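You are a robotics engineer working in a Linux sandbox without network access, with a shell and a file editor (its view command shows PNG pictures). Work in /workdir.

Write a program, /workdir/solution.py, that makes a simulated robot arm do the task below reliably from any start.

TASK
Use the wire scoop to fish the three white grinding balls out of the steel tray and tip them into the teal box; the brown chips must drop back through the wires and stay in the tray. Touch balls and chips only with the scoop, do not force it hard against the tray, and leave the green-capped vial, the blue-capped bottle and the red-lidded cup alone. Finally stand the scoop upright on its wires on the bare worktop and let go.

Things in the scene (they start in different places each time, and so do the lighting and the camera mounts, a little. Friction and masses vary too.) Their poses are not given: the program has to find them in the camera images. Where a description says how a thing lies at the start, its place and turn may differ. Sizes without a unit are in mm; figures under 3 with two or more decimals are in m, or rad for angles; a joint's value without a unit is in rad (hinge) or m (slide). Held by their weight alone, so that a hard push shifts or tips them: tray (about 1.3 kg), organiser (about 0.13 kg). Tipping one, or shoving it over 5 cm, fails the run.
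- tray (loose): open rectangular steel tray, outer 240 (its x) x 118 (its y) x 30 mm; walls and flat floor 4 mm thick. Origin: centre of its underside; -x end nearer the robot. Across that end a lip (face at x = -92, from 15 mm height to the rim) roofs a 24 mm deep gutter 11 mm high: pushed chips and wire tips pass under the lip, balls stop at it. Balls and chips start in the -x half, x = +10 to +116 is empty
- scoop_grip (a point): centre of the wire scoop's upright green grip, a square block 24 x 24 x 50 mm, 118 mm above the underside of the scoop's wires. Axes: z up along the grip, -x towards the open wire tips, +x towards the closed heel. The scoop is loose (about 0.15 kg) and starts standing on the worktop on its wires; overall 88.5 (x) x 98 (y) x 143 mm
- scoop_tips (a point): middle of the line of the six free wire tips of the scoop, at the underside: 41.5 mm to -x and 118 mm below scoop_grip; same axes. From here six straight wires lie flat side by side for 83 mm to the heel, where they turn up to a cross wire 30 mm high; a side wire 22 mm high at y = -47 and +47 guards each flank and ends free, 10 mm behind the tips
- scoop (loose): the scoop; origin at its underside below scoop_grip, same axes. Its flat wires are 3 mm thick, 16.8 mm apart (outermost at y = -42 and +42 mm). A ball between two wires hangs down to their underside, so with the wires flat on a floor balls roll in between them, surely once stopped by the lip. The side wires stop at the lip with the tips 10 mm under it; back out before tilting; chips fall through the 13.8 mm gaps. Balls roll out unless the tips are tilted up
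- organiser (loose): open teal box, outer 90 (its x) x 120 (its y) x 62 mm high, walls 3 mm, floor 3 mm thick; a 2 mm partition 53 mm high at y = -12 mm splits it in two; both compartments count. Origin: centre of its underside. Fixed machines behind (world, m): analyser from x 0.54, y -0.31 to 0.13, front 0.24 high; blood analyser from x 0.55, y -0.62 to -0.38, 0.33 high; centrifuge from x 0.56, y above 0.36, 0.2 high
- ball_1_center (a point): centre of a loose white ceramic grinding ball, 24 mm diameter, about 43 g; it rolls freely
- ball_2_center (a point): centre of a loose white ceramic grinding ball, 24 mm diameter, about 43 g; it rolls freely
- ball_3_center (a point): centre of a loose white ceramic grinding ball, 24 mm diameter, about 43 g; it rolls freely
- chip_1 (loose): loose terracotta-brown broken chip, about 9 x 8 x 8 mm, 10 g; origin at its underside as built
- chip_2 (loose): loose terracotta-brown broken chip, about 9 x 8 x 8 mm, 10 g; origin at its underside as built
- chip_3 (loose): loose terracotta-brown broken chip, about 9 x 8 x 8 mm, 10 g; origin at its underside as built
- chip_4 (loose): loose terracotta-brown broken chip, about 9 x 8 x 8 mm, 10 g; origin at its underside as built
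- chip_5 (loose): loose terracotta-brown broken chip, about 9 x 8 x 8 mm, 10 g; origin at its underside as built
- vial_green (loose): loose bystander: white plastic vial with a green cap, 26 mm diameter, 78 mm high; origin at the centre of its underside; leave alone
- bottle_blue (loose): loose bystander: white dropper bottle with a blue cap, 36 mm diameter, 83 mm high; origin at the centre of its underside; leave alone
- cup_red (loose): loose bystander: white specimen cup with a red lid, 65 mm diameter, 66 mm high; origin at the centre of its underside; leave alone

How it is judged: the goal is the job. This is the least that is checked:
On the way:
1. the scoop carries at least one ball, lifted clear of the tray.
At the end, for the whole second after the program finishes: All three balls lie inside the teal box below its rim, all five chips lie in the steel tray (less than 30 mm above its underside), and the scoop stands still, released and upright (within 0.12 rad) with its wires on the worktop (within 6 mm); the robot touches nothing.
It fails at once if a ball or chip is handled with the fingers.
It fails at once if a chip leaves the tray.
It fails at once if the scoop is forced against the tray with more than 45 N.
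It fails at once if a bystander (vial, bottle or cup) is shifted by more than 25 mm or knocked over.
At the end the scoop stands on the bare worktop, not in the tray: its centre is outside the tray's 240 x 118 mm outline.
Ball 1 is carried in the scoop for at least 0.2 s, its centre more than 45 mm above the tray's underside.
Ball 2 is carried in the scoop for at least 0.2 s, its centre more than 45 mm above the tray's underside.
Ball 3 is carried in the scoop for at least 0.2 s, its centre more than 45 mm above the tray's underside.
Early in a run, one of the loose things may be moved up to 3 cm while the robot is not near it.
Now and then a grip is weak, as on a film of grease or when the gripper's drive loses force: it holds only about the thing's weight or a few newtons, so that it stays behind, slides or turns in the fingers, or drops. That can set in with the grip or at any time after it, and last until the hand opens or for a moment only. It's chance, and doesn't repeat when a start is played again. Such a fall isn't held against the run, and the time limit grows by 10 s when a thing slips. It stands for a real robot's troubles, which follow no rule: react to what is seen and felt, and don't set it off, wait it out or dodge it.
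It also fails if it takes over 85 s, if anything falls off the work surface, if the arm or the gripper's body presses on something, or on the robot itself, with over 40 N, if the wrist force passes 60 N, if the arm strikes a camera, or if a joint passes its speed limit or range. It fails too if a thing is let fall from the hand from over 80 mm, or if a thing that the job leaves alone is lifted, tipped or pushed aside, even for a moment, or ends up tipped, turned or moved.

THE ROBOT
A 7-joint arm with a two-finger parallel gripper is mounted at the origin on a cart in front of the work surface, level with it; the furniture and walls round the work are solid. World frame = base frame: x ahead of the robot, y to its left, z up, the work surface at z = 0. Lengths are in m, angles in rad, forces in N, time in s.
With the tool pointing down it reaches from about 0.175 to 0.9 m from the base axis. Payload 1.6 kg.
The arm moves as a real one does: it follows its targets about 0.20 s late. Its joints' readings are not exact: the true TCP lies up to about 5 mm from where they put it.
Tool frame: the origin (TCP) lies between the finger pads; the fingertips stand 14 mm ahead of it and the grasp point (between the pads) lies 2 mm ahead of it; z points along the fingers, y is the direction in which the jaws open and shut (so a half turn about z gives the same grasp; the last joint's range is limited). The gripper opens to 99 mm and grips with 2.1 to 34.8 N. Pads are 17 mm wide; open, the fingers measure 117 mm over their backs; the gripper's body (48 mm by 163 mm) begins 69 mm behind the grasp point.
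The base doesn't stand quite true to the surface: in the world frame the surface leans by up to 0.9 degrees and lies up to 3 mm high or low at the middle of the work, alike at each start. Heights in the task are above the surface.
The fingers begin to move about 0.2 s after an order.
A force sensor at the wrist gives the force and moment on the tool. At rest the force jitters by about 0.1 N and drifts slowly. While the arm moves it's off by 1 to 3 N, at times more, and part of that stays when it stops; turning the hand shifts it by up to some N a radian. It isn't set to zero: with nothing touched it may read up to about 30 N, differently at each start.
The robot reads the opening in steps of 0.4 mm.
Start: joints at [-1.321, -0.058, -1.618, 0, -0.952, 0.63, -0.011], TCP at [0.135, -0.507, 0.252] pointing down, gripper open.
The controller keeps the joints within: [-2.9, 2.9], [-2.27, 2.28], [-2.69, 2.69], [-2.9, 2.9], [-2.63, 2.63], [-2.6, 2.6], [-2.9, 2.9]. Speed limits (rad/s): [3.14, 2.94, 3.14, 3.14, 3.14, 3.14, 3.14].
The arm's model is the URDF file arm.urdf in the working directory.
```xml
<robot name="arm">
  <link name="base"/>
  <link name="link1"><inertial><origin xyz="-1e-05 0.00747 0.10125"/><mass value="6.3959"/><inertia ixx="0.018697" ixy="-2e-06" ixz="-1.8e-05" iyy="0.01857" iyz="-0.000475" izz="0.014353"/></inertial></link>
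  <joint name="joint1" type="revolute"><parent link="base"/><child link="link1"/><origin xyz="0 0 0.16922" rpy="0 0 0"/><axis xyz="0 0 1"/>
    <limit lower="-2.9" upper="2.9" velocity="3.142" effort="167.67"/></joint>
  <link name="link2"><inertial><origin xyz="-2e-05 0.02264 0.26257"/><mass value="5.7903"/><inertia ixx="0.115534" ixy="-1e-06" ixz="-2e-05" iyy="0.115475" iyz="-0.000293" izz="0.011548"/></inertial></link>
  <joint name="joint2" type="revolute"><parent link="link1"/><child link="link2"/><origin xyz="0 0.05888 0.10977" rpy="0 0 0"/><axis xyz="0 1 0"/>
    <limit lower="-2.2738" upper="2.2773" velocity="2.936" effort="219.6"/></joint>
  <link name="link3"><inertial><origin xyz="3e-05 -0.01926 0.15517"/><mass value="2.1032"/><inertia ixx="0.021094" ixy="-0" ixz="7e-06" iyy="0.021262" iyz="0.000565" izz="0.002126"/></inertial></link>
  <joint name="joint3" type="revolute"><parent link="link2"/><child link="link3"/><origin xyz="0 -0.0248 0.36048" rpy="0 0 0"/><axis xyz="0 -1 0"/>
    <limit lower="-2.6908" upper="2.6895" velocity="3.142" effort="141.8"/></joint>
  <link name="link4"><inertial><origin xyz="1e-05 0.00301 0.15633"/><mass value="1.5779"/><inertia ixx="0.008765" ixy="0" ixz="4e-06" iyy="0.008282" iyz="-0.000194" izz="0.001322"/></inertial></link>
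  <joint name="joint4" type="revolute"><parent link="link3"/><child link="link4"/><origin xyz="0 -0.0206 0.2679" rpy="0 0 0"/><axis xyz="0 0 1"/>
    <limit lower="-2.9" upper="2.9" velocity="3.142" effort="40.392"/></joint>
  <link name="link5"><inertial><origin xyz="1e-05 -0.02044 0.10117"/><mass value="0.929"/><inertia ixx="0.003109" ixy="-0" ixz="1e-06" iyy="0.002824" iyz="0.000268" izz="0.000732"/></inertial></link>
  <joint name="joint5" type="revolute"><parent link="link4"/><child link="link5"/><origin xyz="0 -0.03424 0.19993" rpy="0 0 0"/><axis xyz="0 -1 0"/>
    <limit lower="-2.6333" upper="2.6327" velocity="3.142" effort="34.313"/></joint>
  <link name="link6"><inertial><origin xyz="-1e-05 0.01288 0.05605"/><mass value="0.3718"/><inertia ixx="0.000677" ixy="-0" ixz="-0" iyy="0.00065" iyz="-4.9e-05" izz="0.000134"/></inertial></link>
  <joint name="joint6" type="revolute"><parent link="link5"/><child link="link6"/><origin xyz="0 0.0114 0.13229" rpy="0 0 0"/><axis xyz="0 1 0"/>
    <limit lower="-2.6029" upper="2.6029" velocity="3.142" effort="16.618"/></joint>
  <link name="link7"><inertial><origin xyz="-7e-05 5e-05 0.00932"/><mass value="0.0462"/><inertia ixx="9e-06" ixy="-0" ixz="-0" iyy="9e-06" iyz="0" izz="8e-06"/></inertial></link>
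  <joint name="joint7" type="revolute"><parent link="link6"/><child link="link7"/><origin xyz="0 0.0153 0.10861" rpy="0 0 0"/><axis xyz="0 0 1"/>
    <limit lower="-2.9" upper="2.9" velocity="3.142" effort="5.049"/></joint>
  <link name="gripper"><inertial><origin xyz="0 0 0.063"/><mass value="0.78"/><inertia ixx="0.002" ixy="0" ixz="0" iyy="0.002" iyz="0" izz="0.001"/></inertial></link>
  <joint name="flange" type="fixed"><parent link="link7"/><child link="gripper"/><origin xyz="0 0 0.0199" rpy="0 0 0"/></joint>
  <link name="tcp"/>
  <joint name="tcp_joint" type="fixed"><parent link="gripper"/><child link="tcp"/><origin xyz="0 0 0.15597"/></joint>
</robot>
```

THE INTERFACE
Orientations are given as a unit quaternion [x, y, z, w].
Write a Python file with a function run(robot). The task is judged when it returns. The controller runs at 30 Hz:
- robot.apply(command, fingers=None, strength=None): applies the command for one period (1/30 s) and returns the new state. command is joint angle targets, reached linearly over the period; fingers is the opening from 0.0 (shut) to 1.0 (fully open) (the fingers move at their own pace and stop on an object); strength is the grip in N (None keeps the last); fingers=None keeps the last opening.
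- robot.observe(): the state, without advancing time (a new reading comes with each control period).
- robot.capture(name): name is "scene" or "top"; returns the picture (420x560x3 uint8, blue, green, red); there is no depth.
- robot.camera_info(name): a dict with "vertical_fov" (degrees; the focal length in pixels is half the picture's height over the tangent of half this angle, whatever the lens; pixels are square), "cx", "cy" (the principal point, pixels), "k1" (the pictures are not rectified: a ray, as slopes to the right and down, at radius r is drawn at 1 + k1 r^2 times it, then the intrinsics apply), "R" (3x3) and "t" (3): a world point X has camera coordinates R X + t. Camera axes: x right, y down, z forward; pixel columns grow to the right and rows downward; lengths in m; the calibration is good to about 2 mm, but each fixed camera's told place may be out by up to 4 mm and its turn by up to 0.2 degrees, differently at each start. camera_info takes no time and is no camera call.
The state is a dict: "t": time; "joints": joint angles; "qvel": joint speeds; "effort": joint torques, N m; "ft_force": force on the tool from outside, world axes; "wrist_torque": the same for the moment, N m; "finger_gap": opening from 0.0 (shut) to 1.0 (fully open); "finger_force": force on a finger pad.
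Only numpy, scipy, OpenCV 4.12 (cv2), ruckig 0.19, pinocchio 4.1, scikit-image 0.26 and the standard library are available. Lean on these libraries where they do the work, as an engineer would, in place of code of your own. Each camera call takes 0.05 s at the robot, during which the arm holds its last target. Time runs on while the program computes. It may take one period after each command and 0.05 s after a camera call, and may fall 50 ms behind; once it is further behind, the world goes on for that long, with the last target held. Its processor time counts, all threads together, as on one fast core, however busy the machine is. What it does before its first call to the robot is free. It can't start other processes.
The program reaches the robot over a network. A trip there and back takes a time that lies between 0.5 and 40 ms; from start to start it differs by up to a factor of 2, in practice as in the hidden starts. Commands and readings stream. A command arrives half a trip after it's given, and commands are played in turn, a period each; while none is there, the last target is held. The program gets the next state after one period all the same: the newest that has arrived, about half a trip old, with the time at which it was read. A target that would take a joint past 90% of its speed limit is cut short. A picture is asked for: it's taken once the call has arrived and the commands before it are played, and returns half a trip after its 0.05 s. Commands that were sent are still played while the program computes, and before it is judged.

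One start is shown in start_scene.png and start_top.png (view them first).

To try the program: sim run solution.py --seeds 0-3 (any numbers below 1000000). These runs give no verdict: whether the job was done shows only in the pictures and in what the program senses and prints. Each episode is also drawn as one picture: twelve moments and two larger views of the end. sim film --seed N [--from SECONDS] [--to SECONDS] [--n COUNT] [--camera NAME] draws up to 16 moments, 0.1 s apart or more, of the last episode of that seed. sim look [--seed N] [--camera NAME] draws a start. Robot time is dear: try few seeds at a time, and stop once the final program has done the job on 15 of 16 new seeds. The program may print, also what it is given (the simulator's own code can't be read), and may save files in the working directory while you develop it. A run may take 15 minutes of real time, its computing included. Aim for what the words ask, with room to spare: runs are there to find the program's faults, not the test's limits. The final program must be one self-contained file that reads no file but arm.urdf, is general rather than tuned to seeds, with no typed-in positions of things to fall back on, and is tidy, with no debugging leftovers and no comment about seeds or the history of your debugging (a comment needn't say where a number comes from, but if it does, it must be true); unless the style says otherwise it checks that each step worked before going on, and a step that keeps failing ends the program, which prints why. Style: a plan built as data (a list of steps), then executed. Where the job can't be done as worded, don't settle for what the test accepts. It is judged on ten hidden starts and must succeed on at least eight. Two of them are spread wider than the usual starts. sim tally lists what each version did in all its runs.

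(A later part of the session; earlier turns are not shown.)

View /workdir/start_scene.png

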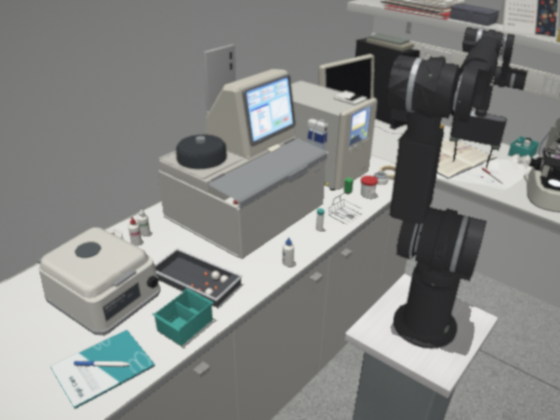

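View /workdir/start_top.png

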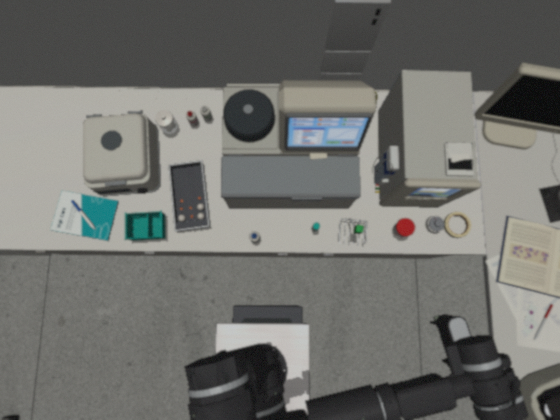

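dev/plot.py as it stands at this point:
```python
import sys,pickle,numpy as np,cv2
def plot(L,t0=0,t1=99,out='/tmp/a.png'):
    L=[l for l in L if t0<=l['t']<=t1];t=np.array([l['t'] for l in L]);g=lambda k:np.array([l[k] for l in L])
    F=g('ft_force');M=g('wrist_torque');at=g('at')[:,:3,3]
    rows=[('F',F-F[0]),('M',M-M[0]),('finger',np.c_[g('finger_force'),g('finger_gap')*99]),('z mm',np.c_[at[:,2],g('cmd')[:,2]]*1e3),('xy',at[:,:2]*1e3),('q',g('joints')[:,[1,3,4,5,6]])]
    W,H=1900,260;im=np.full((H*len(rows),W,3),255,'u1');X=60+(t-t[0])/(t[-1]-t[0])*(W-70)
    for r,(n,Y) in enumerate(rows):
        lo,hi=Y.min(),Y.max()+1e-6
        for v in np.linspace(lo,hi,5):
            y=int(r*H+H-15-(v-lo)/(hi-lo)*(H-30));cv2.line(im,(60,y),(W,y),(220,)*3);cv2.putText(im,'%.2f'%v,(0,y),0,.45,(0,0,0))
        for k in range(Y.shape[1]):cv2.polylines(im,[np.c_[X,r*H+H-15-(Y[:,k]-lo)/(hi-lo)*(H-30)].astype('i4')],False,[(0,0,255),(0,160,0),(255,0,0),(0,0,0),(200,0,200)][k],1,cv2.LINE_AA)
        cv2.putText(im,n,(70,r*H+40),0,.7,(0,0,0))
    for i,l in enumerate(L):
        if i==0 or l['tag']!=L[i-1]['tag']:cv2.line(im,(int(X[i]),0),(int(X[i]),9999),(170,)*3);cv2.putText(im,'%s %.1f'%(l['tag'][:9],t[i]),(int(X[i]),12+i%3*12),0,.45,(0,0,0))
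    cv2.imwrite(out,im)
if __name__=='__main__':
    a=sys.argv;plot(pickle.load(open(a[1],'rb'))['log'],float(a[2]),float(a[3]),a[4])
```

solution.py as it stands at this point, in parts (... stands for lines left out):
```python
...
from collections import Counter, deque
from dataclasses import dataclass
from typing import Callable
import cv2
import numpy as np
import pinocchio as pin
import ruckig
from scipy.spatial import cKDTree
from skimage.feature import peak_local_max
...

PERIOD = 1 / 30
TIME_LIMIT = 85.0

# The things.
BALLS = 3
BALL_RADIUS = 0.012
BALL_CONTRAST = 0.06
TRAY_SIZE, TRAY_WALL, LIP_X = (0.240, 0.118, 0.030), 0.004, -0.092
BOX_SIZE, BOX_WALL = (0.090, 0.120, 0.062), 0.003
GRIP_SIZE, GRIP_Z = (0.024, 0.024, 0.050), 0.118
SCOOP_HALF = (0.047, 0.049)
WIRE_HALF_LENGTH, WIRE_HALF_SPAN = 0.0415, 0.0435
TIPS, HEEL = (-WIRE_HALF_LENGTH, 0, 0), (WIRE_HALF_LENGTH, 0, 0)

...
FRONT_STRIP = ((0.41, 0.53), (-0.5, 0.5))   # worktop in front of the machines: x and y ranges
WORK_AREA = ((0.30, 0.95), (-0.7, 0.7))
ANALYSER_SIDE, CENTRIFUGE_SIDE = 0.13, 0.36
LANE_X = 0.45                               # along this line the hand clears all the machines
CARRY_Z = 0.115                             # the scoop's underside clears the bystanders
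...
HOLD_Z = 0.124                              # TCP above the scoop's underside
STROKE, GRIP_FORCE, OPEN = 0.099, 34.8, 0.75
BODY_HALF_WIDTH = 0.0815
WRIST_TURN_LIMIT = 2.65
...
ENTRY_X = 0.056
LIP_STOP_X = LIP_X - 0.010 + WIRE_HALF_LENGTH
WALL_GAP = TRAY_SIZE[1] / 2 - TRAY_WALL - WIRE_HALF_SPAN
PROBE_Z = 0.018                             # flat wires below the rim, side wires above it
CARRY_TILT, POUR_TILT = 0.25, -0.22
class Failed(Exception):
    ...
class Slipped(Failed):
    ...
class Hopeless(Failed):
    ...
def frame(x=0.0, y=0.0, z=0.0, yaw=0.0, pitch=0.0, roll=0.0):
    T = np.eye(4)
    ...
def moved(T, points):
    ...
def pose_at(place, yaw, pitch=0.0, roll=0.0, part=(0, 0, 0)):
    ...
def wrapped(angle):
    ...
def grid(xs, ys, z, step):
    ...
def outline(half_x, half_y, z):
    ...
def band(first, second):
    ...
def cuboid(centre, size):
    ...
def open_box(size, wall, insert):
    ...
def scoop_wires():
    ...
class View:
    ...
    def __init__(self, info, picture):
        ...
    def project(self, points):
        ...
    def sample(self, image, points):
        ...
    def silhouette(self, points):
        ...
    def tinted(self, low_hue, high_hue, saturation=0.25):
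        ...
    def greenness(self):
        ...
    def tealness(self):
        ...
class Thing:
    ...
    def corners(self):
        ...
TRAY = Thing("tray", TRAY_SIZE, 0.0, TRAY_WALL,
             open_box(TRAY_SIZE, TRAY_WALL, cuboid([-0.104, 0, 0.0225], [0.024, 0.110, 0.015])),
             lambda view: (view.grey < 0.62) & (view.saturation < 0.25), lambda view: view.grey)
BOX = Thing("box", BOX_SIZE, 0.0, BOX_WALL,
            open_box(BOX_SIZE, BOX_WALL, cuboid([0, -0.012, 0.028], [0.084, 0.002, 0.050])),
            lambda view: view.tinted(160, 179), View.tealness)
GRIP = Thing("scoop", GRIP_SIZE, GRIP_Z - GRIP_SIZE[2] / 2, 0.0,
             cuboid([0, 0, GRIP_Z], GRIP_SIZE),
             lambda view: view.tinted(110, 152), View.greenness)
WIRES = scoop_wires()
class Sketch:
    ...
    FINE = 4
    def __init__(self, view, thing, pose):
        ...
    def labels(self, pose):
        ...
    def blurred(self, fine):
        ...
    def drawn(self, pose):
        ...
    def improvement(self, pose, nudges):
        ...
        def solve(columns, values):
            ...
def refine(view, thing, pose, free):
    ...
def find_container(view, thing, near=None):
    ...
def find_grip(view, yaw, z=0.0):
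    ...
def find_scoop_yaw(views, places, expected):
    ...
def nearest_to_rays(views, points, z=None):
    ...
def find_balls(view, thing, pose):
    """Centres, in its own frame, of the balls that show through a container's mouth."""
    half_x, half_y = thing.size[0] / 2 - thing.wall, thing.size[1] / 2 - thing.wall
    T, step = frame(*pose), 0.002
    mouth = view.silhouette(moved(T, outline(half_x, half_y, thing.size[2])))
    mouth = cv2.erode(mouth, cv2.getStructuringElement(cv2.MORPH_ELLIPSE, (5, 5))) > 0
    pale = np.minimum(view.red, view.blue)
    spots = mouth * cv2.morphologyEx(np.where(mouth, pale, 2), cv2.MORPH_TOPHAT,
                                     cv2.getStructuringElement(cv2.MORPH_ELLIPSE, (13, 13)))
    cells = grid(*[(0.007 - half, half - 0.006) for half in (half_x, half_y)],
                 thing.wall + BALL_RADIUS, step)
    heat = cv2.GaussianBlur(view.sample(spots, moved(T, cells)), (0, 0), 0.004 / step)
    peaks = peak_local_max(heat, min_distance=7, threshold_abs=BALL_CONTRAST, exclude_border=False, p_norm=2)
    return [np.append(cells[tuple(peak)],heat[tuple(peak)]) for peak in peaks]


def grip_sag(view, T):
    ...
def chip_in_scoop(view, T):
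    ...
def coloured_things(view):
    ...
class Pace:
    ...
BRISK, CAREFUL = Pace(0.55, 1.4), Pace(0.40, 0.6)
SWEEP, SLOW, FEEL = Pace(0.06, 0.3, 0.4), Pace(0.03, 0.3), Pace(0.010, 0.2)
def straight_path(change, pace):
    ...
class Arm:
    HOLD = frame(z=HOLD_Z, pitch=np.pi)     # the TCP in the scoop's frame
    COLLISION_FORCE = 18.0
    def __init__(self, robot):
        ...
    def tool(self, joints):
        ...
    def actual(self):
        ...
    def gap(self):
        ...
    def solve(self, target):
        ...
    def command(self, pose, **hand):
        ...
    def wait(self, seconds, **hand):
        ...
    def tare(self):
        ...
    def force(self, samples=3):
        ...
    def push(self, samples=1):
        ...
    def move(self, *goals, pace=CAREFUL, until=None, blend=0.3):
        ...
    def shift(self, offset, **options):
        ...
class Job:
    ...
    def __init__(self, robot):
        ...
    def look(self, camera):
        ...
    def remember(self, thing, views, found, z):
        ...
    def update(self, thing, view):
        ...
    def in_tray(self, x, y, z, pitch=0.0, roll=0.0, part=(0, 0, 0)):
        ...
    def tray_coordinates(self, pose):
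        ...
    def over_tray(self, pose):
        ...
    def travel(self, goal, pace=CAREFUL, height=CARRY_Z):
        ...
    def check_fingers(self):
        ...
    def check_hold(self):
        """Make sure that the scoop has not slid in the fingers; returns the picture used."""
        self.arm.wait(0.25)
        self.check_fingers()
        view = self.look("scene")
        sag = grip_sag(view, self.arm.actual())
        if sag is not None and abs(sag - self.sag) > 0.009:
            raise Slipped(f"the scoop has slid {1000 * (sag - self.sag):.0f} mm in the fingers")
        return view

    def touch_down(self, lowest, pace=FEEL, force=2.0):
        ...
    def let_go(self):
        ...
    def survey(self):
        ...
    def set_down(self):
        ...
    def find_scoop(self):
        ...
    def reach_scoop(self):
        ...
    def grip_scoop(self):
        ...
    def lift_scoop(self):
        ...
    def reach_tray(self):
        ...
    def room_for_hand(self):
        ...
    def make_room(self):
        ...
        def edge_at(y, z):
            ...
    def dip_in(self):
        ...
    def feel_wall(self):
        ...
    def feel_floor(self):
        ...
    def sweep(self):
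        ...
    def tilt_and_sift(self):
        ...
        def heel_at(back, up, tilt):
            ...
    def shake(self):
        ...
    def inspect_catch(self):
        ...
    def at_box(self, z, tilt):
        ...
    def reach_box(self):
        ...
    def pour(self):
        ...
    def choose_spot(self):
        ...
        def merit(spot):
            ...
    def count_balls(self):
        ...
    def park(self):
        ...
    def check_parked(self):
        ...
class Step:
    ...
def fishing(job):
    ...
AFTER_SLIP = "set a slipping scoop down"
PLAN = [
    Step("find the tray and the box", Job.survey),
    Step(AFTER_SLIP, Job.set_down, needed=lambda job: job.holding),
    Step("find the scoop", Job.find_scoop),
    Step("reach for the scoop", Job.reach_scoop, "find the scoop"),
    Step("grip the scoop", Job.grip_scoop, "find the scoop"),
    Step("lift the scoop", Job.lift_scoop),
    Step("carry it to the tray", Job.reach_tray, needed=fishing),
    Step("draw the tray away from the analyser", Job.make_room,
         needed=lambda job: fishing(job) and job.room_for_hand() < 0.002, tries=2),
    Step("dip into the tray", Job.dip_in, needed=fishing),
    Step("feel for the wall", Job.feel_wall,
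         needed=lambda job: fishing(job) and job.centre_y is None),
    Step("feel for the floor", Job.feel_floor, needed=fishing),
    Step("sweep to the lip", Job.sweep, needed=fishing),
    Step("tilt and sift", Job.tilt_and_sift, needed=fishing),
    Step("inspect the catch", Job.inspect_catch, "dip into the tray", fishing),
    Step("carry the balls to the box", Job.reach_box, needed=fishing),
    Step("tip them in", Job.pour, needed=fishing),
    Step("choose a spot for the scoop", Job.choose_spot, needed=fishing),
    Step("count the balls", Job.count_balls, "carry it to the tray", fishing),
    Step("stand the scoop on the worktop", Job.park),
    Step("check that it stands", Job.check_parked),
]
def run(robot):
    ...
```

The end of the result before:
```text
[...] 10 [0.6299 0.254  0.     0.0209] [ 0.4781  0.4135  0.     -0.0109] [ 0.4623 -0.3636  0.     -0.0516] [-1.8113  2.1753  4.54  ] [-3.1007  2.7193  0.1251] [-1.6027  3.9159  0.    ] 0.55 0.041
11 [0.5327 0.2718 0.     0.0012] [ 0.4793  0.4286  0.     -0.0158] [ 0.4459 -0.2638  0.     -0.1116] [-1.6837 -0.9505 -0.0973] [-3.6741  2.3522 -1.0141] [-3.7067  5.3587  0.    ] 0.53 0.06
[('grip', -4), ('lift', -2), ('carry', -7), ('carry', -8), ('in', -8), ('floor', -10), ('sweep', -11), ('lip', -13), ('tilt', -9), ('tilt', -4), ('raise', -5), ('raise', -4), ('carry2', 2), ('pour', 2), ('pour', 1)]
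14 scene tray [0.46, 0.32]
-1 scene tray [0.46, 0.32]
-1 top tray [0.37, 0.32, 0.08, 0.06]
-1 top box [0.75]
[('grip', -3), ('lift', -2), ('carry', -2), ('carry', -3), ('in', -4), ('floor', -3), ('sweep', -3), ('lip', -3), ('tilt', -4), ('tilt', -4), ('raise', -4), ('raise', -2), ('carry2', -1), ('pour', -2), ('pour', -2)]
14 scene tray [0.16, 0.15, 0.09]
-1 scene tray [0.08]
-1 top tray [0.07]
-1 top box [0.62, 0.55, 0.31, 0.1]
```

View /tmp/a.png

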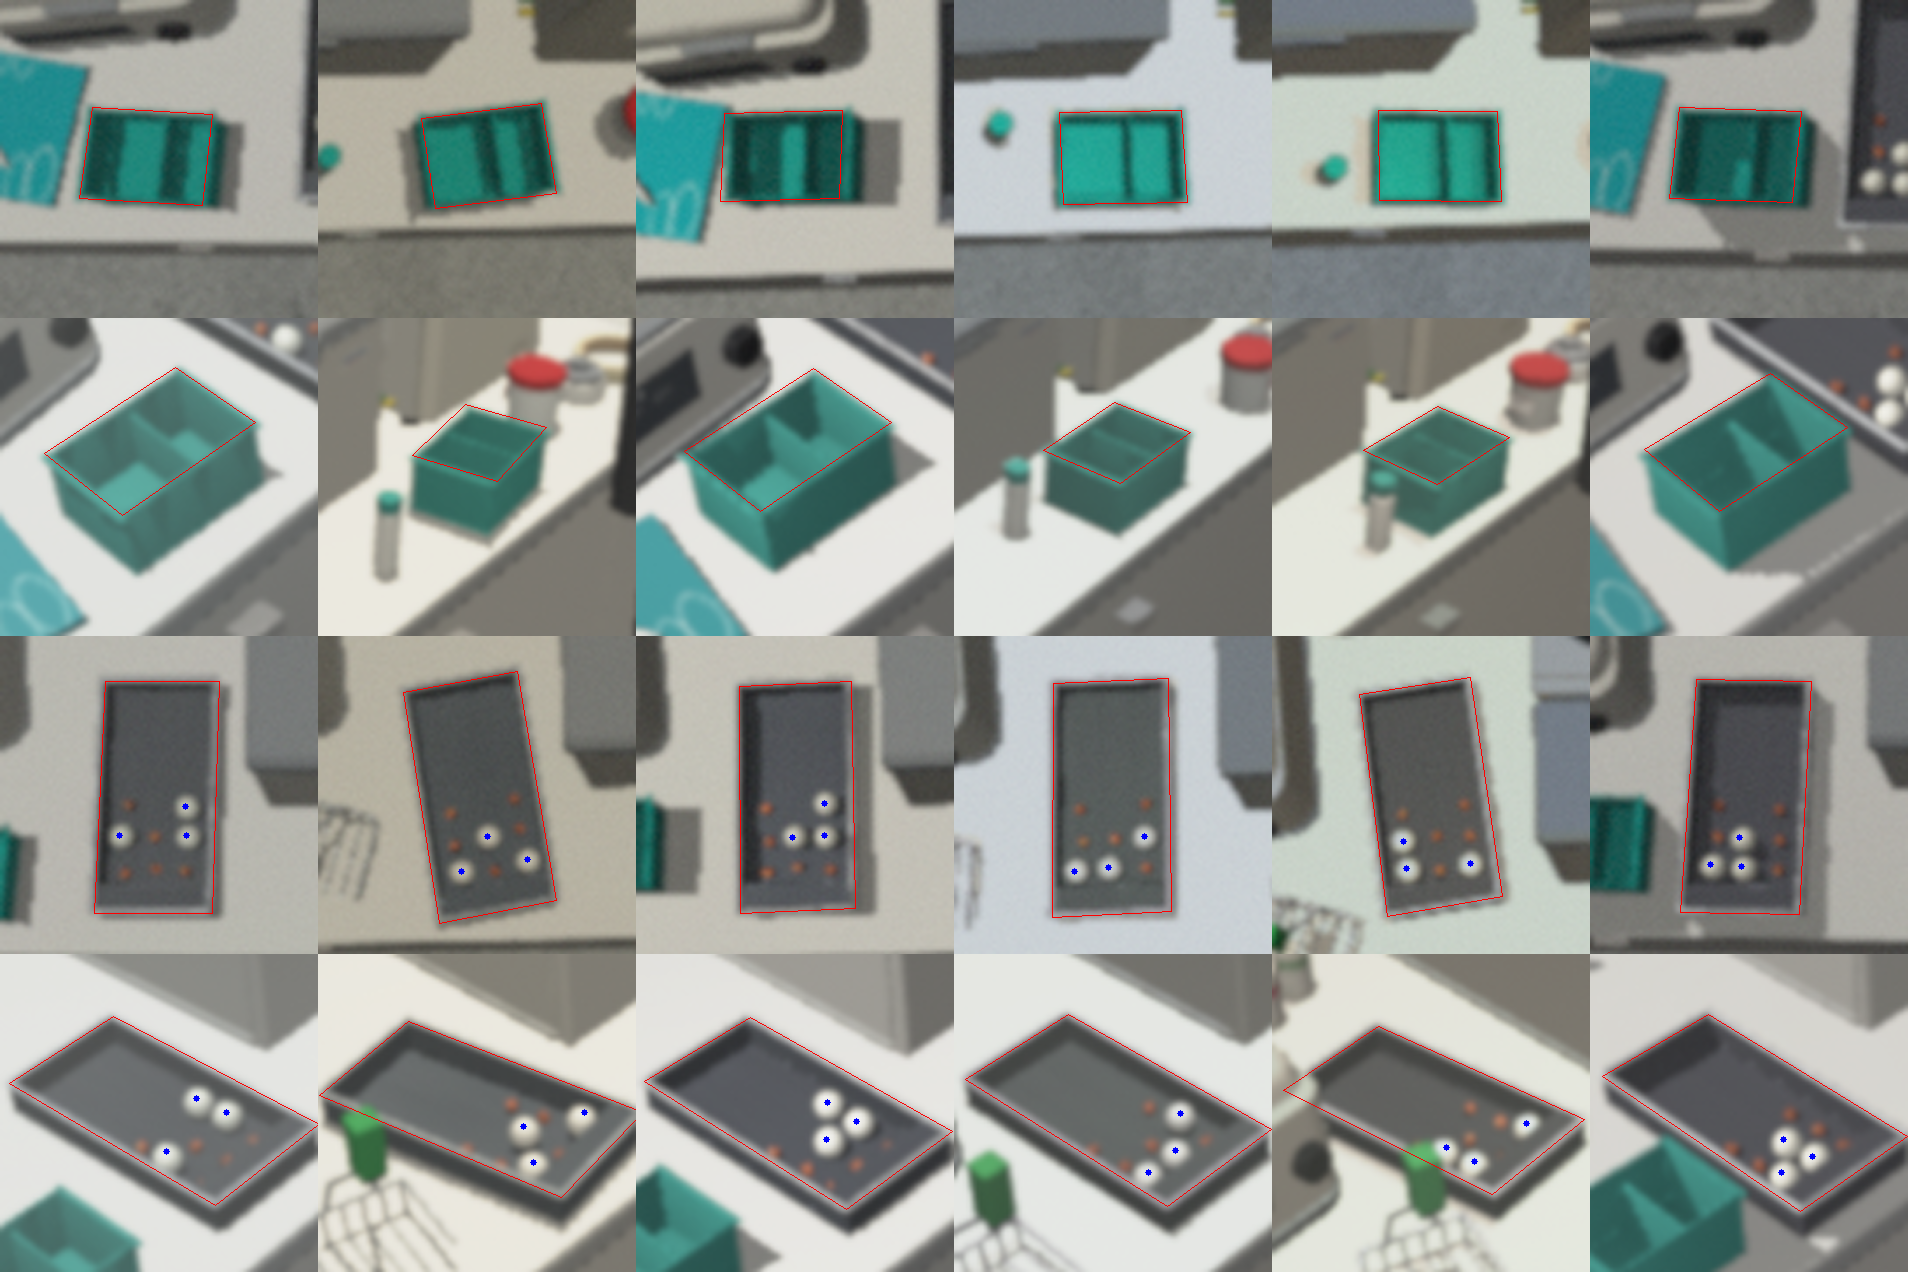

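```bash
cd /workdir; python3 - <<'E'
s=open('solution.py').read()
s=s.replace("BALL_CONTRAST = 0.06\n","").replace("threshold_abs=BALL_CONTRAST, exclude_border=False, p_norm=2","threshold_abs=0.21, exclude_border=False, p_norm=2").replace("np.append(cells[tuple(peak)],heat[tuple(peak)])","cells[tuple(peak)]")
s=s.replace("sag is not None and abs(sag - self.sag) > 0.009","sag is not None and not -0.015 < sag - self.sag < 0.011")
open('solution.py','w').write(s)
E
cat > dev/go.sh <<'E'
cd /workdir; cat solution.py dev/trace_tail.py $2 > dev/traced.py; sim run dev/traced.py --seeds $1
E
bash dev/go.sh 0,2,5,11
```

```text
seed 0: ran (49.13 s, 0.85 s of it while the program computed)
  peaks (forces smoothed over 0.04 s; joint_speed as a share of its limit): {'wrist_N': 8.05, 'joint_speed': 0.5}
  printed:
    Finished after 47.7 s with 3 balls seen in the box.
    data/tr_267434067.pkl | survey@0.0 | find_scoop@0.0 | reach_scoop@0.0 | grip_scoop@3.1 sag=-3 | lift_scoop@4.8 sag=-1 | reach_tray@6.0 sag=-4 | dip_in@10.7 | feel_wall@12.9 centre_y=5.9 | feel_floor@15.4 floor_z=6.5 | sweep@17.9 lip_x=-63.5 | tilt_and_sift@22.7 | inspect_catch@26.6 sag=-1 | reach_box@27.9 sag=-2 | pour@32.6 | choose_spot@38.5 | count_balls@38.5 | park@41.6 sag=-2 | check_parked@47.4
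    {'tray': [0.556, 0.238, 0.0, -0.001], 'box': [0.476, 0.442, 0.0, -0.053], 'scoop': [0.447, -0.267, 0.0, -0.103]} minforce 0.0
seed 2: ran (50.15 s, 0.92 s of it while the program computed)
  peaks (forces smoothed over 0.04 s; joint_speed as a share of its limit): {'wrist_N': 7.46, 'joint_speed': 0.51}
  printed:
    Finished after 48.7 s with 3 balls seen in the box.
    data/tr_267281222.pkl | survey@0.0 | find_scoop@0.0 | reach_scoop@0.0 | grip_scoop@2.8 sag=2 | lift_scoop@4.7 sag=4 | reach_tray@5.8 sag=-3 | dip_in@11.1 | feel_wall@13.4 centre_y=2.5 | feel_floor@15.0 floor_z=6.3 | sweep@17.6 lip_x=-65.8 | tilt_and_sift@22.6 | inspect_catch@26.5 sag=-1 | reach_box@27.8 sag=1 | pour@32.9 | choose_spot@38.7 | count_balls@38.7 | park@42.6 sag=1 | check_parked@48.4
    {'tray': [0.561, 0.245, 0.0, 0.009], 'box': [0.523, 0.475, 0.0, 0.004], 'scoop': [0.46, -0.406, 0.0, -0.202]} minforce 0.0
seed 5: ran (33.53 s, 0.77 s of it while the program computed)
  peaks (forces smoothed over 0.04 s; joint_speed as a share of its limit): {'wrist_N': 5.86, 'joint_speed': 0.62}
  printed:
    32.2 s, carry the balls to the box: the arm ran into something
    Stopped: could not carry the balls to the box.
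    data/tr_251380958.pkl | survey@0.0 | find_scoop@0.0 | reach_scoop@0.0 | grip_scoop@4.5 sag=-6 | lift_scoop@6.2 sag=-6 | reach_tray@7.4 sag=-7 | dip_in@12.2 | feel_wall@14.4 centre_y=4.4 | feel_floor@16.8 floor_z=7.2 | sweep@19.3 lip_x=-57.5 | tilt_and_sift@23.5 | inspect_catch@27.3 sag=-6 | reach_box@28.7
    {'tray': [0.666, 0.224, 0.0, 0.051], 'box': [0.485, -0.38, 0.0, 0.227], 'scoop': [0.495, 0.445, 0.0, -0.343]} minforce 0.0
seed 11: ran (67.93 s, 1.18 s of it while the program computed)
  peaks (forces smoothed over 0.04 s; joint_speed as a share of its limit): {'wrist_N': 17.67, 'joint_speed': 0.61}
  printed:
    16.8 s, feel for the wall: the tray's wall was not felt
    Finished after 66.5 s with 2 balls seen in the box.
    data/tr_303595368.pkl | survey@0.0 | find_scoop@0.0 | reach_scoop@0.0 | grip_scoop@3.5 sag=-6 | lift_scoop@5.2 sag=-4 | reach_tray@6.3 sag=-10 | dip_in@11.2 | feel_wall@13.4 | set_down@16.8 sag=-10 | find_scoop@20.0 | reach_scoop@22.5 | grip_scoop@25.1 sag=-9 | lift_scoop@26.9 sag=-9 | reach_tray@28.1 sag=-10 | dip_in@31.0 | feel_wall@33.2 centre_y=7.1 | feel_floor@34.4 floor_z=4.0 | sweep@37.2 lip_x=-57.5 | tilt_and_sift@41.3 | inspect_catch@45.2 sag=-6 | reach_box@46.5 sag=-7 | pour@51.2 | choose_spot@57.1 | count_balls@57.1 | park@60.3 sag=-8 | check_parked@66.2
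    {'tray': [0.535, 0.264, 0.0, -0.156], 'box': [0.479, 0.428, 0.0, -0.01], 'scoop': [0.594, 0.26, 0.004, -0.439]} minforce 0.0
seed 0 drawn, picture: /workdir/pics/film_18_0.png
seed 2 drawn, picture: /workdir/pics/film_18_2.png
seed 5 drawn, picture: /workdir/pics/film_18_5.png
seed 11 drawn, picture: /workdir/pics/film_18_11.png
4 run
```

View /workdir/pics/film_18_11.png

View /workdir/pics/film_18_5.png

```bash
cd /workdir; python3 dev/plot.py data/tr_303595368.pkl 0 47 /tmp/a0.png;python3 dev/plot.py data/tr_251380958.pkl 0 99 /tmp/a1.png
```

View /tmp/a0.png

View /tmp/a1.png

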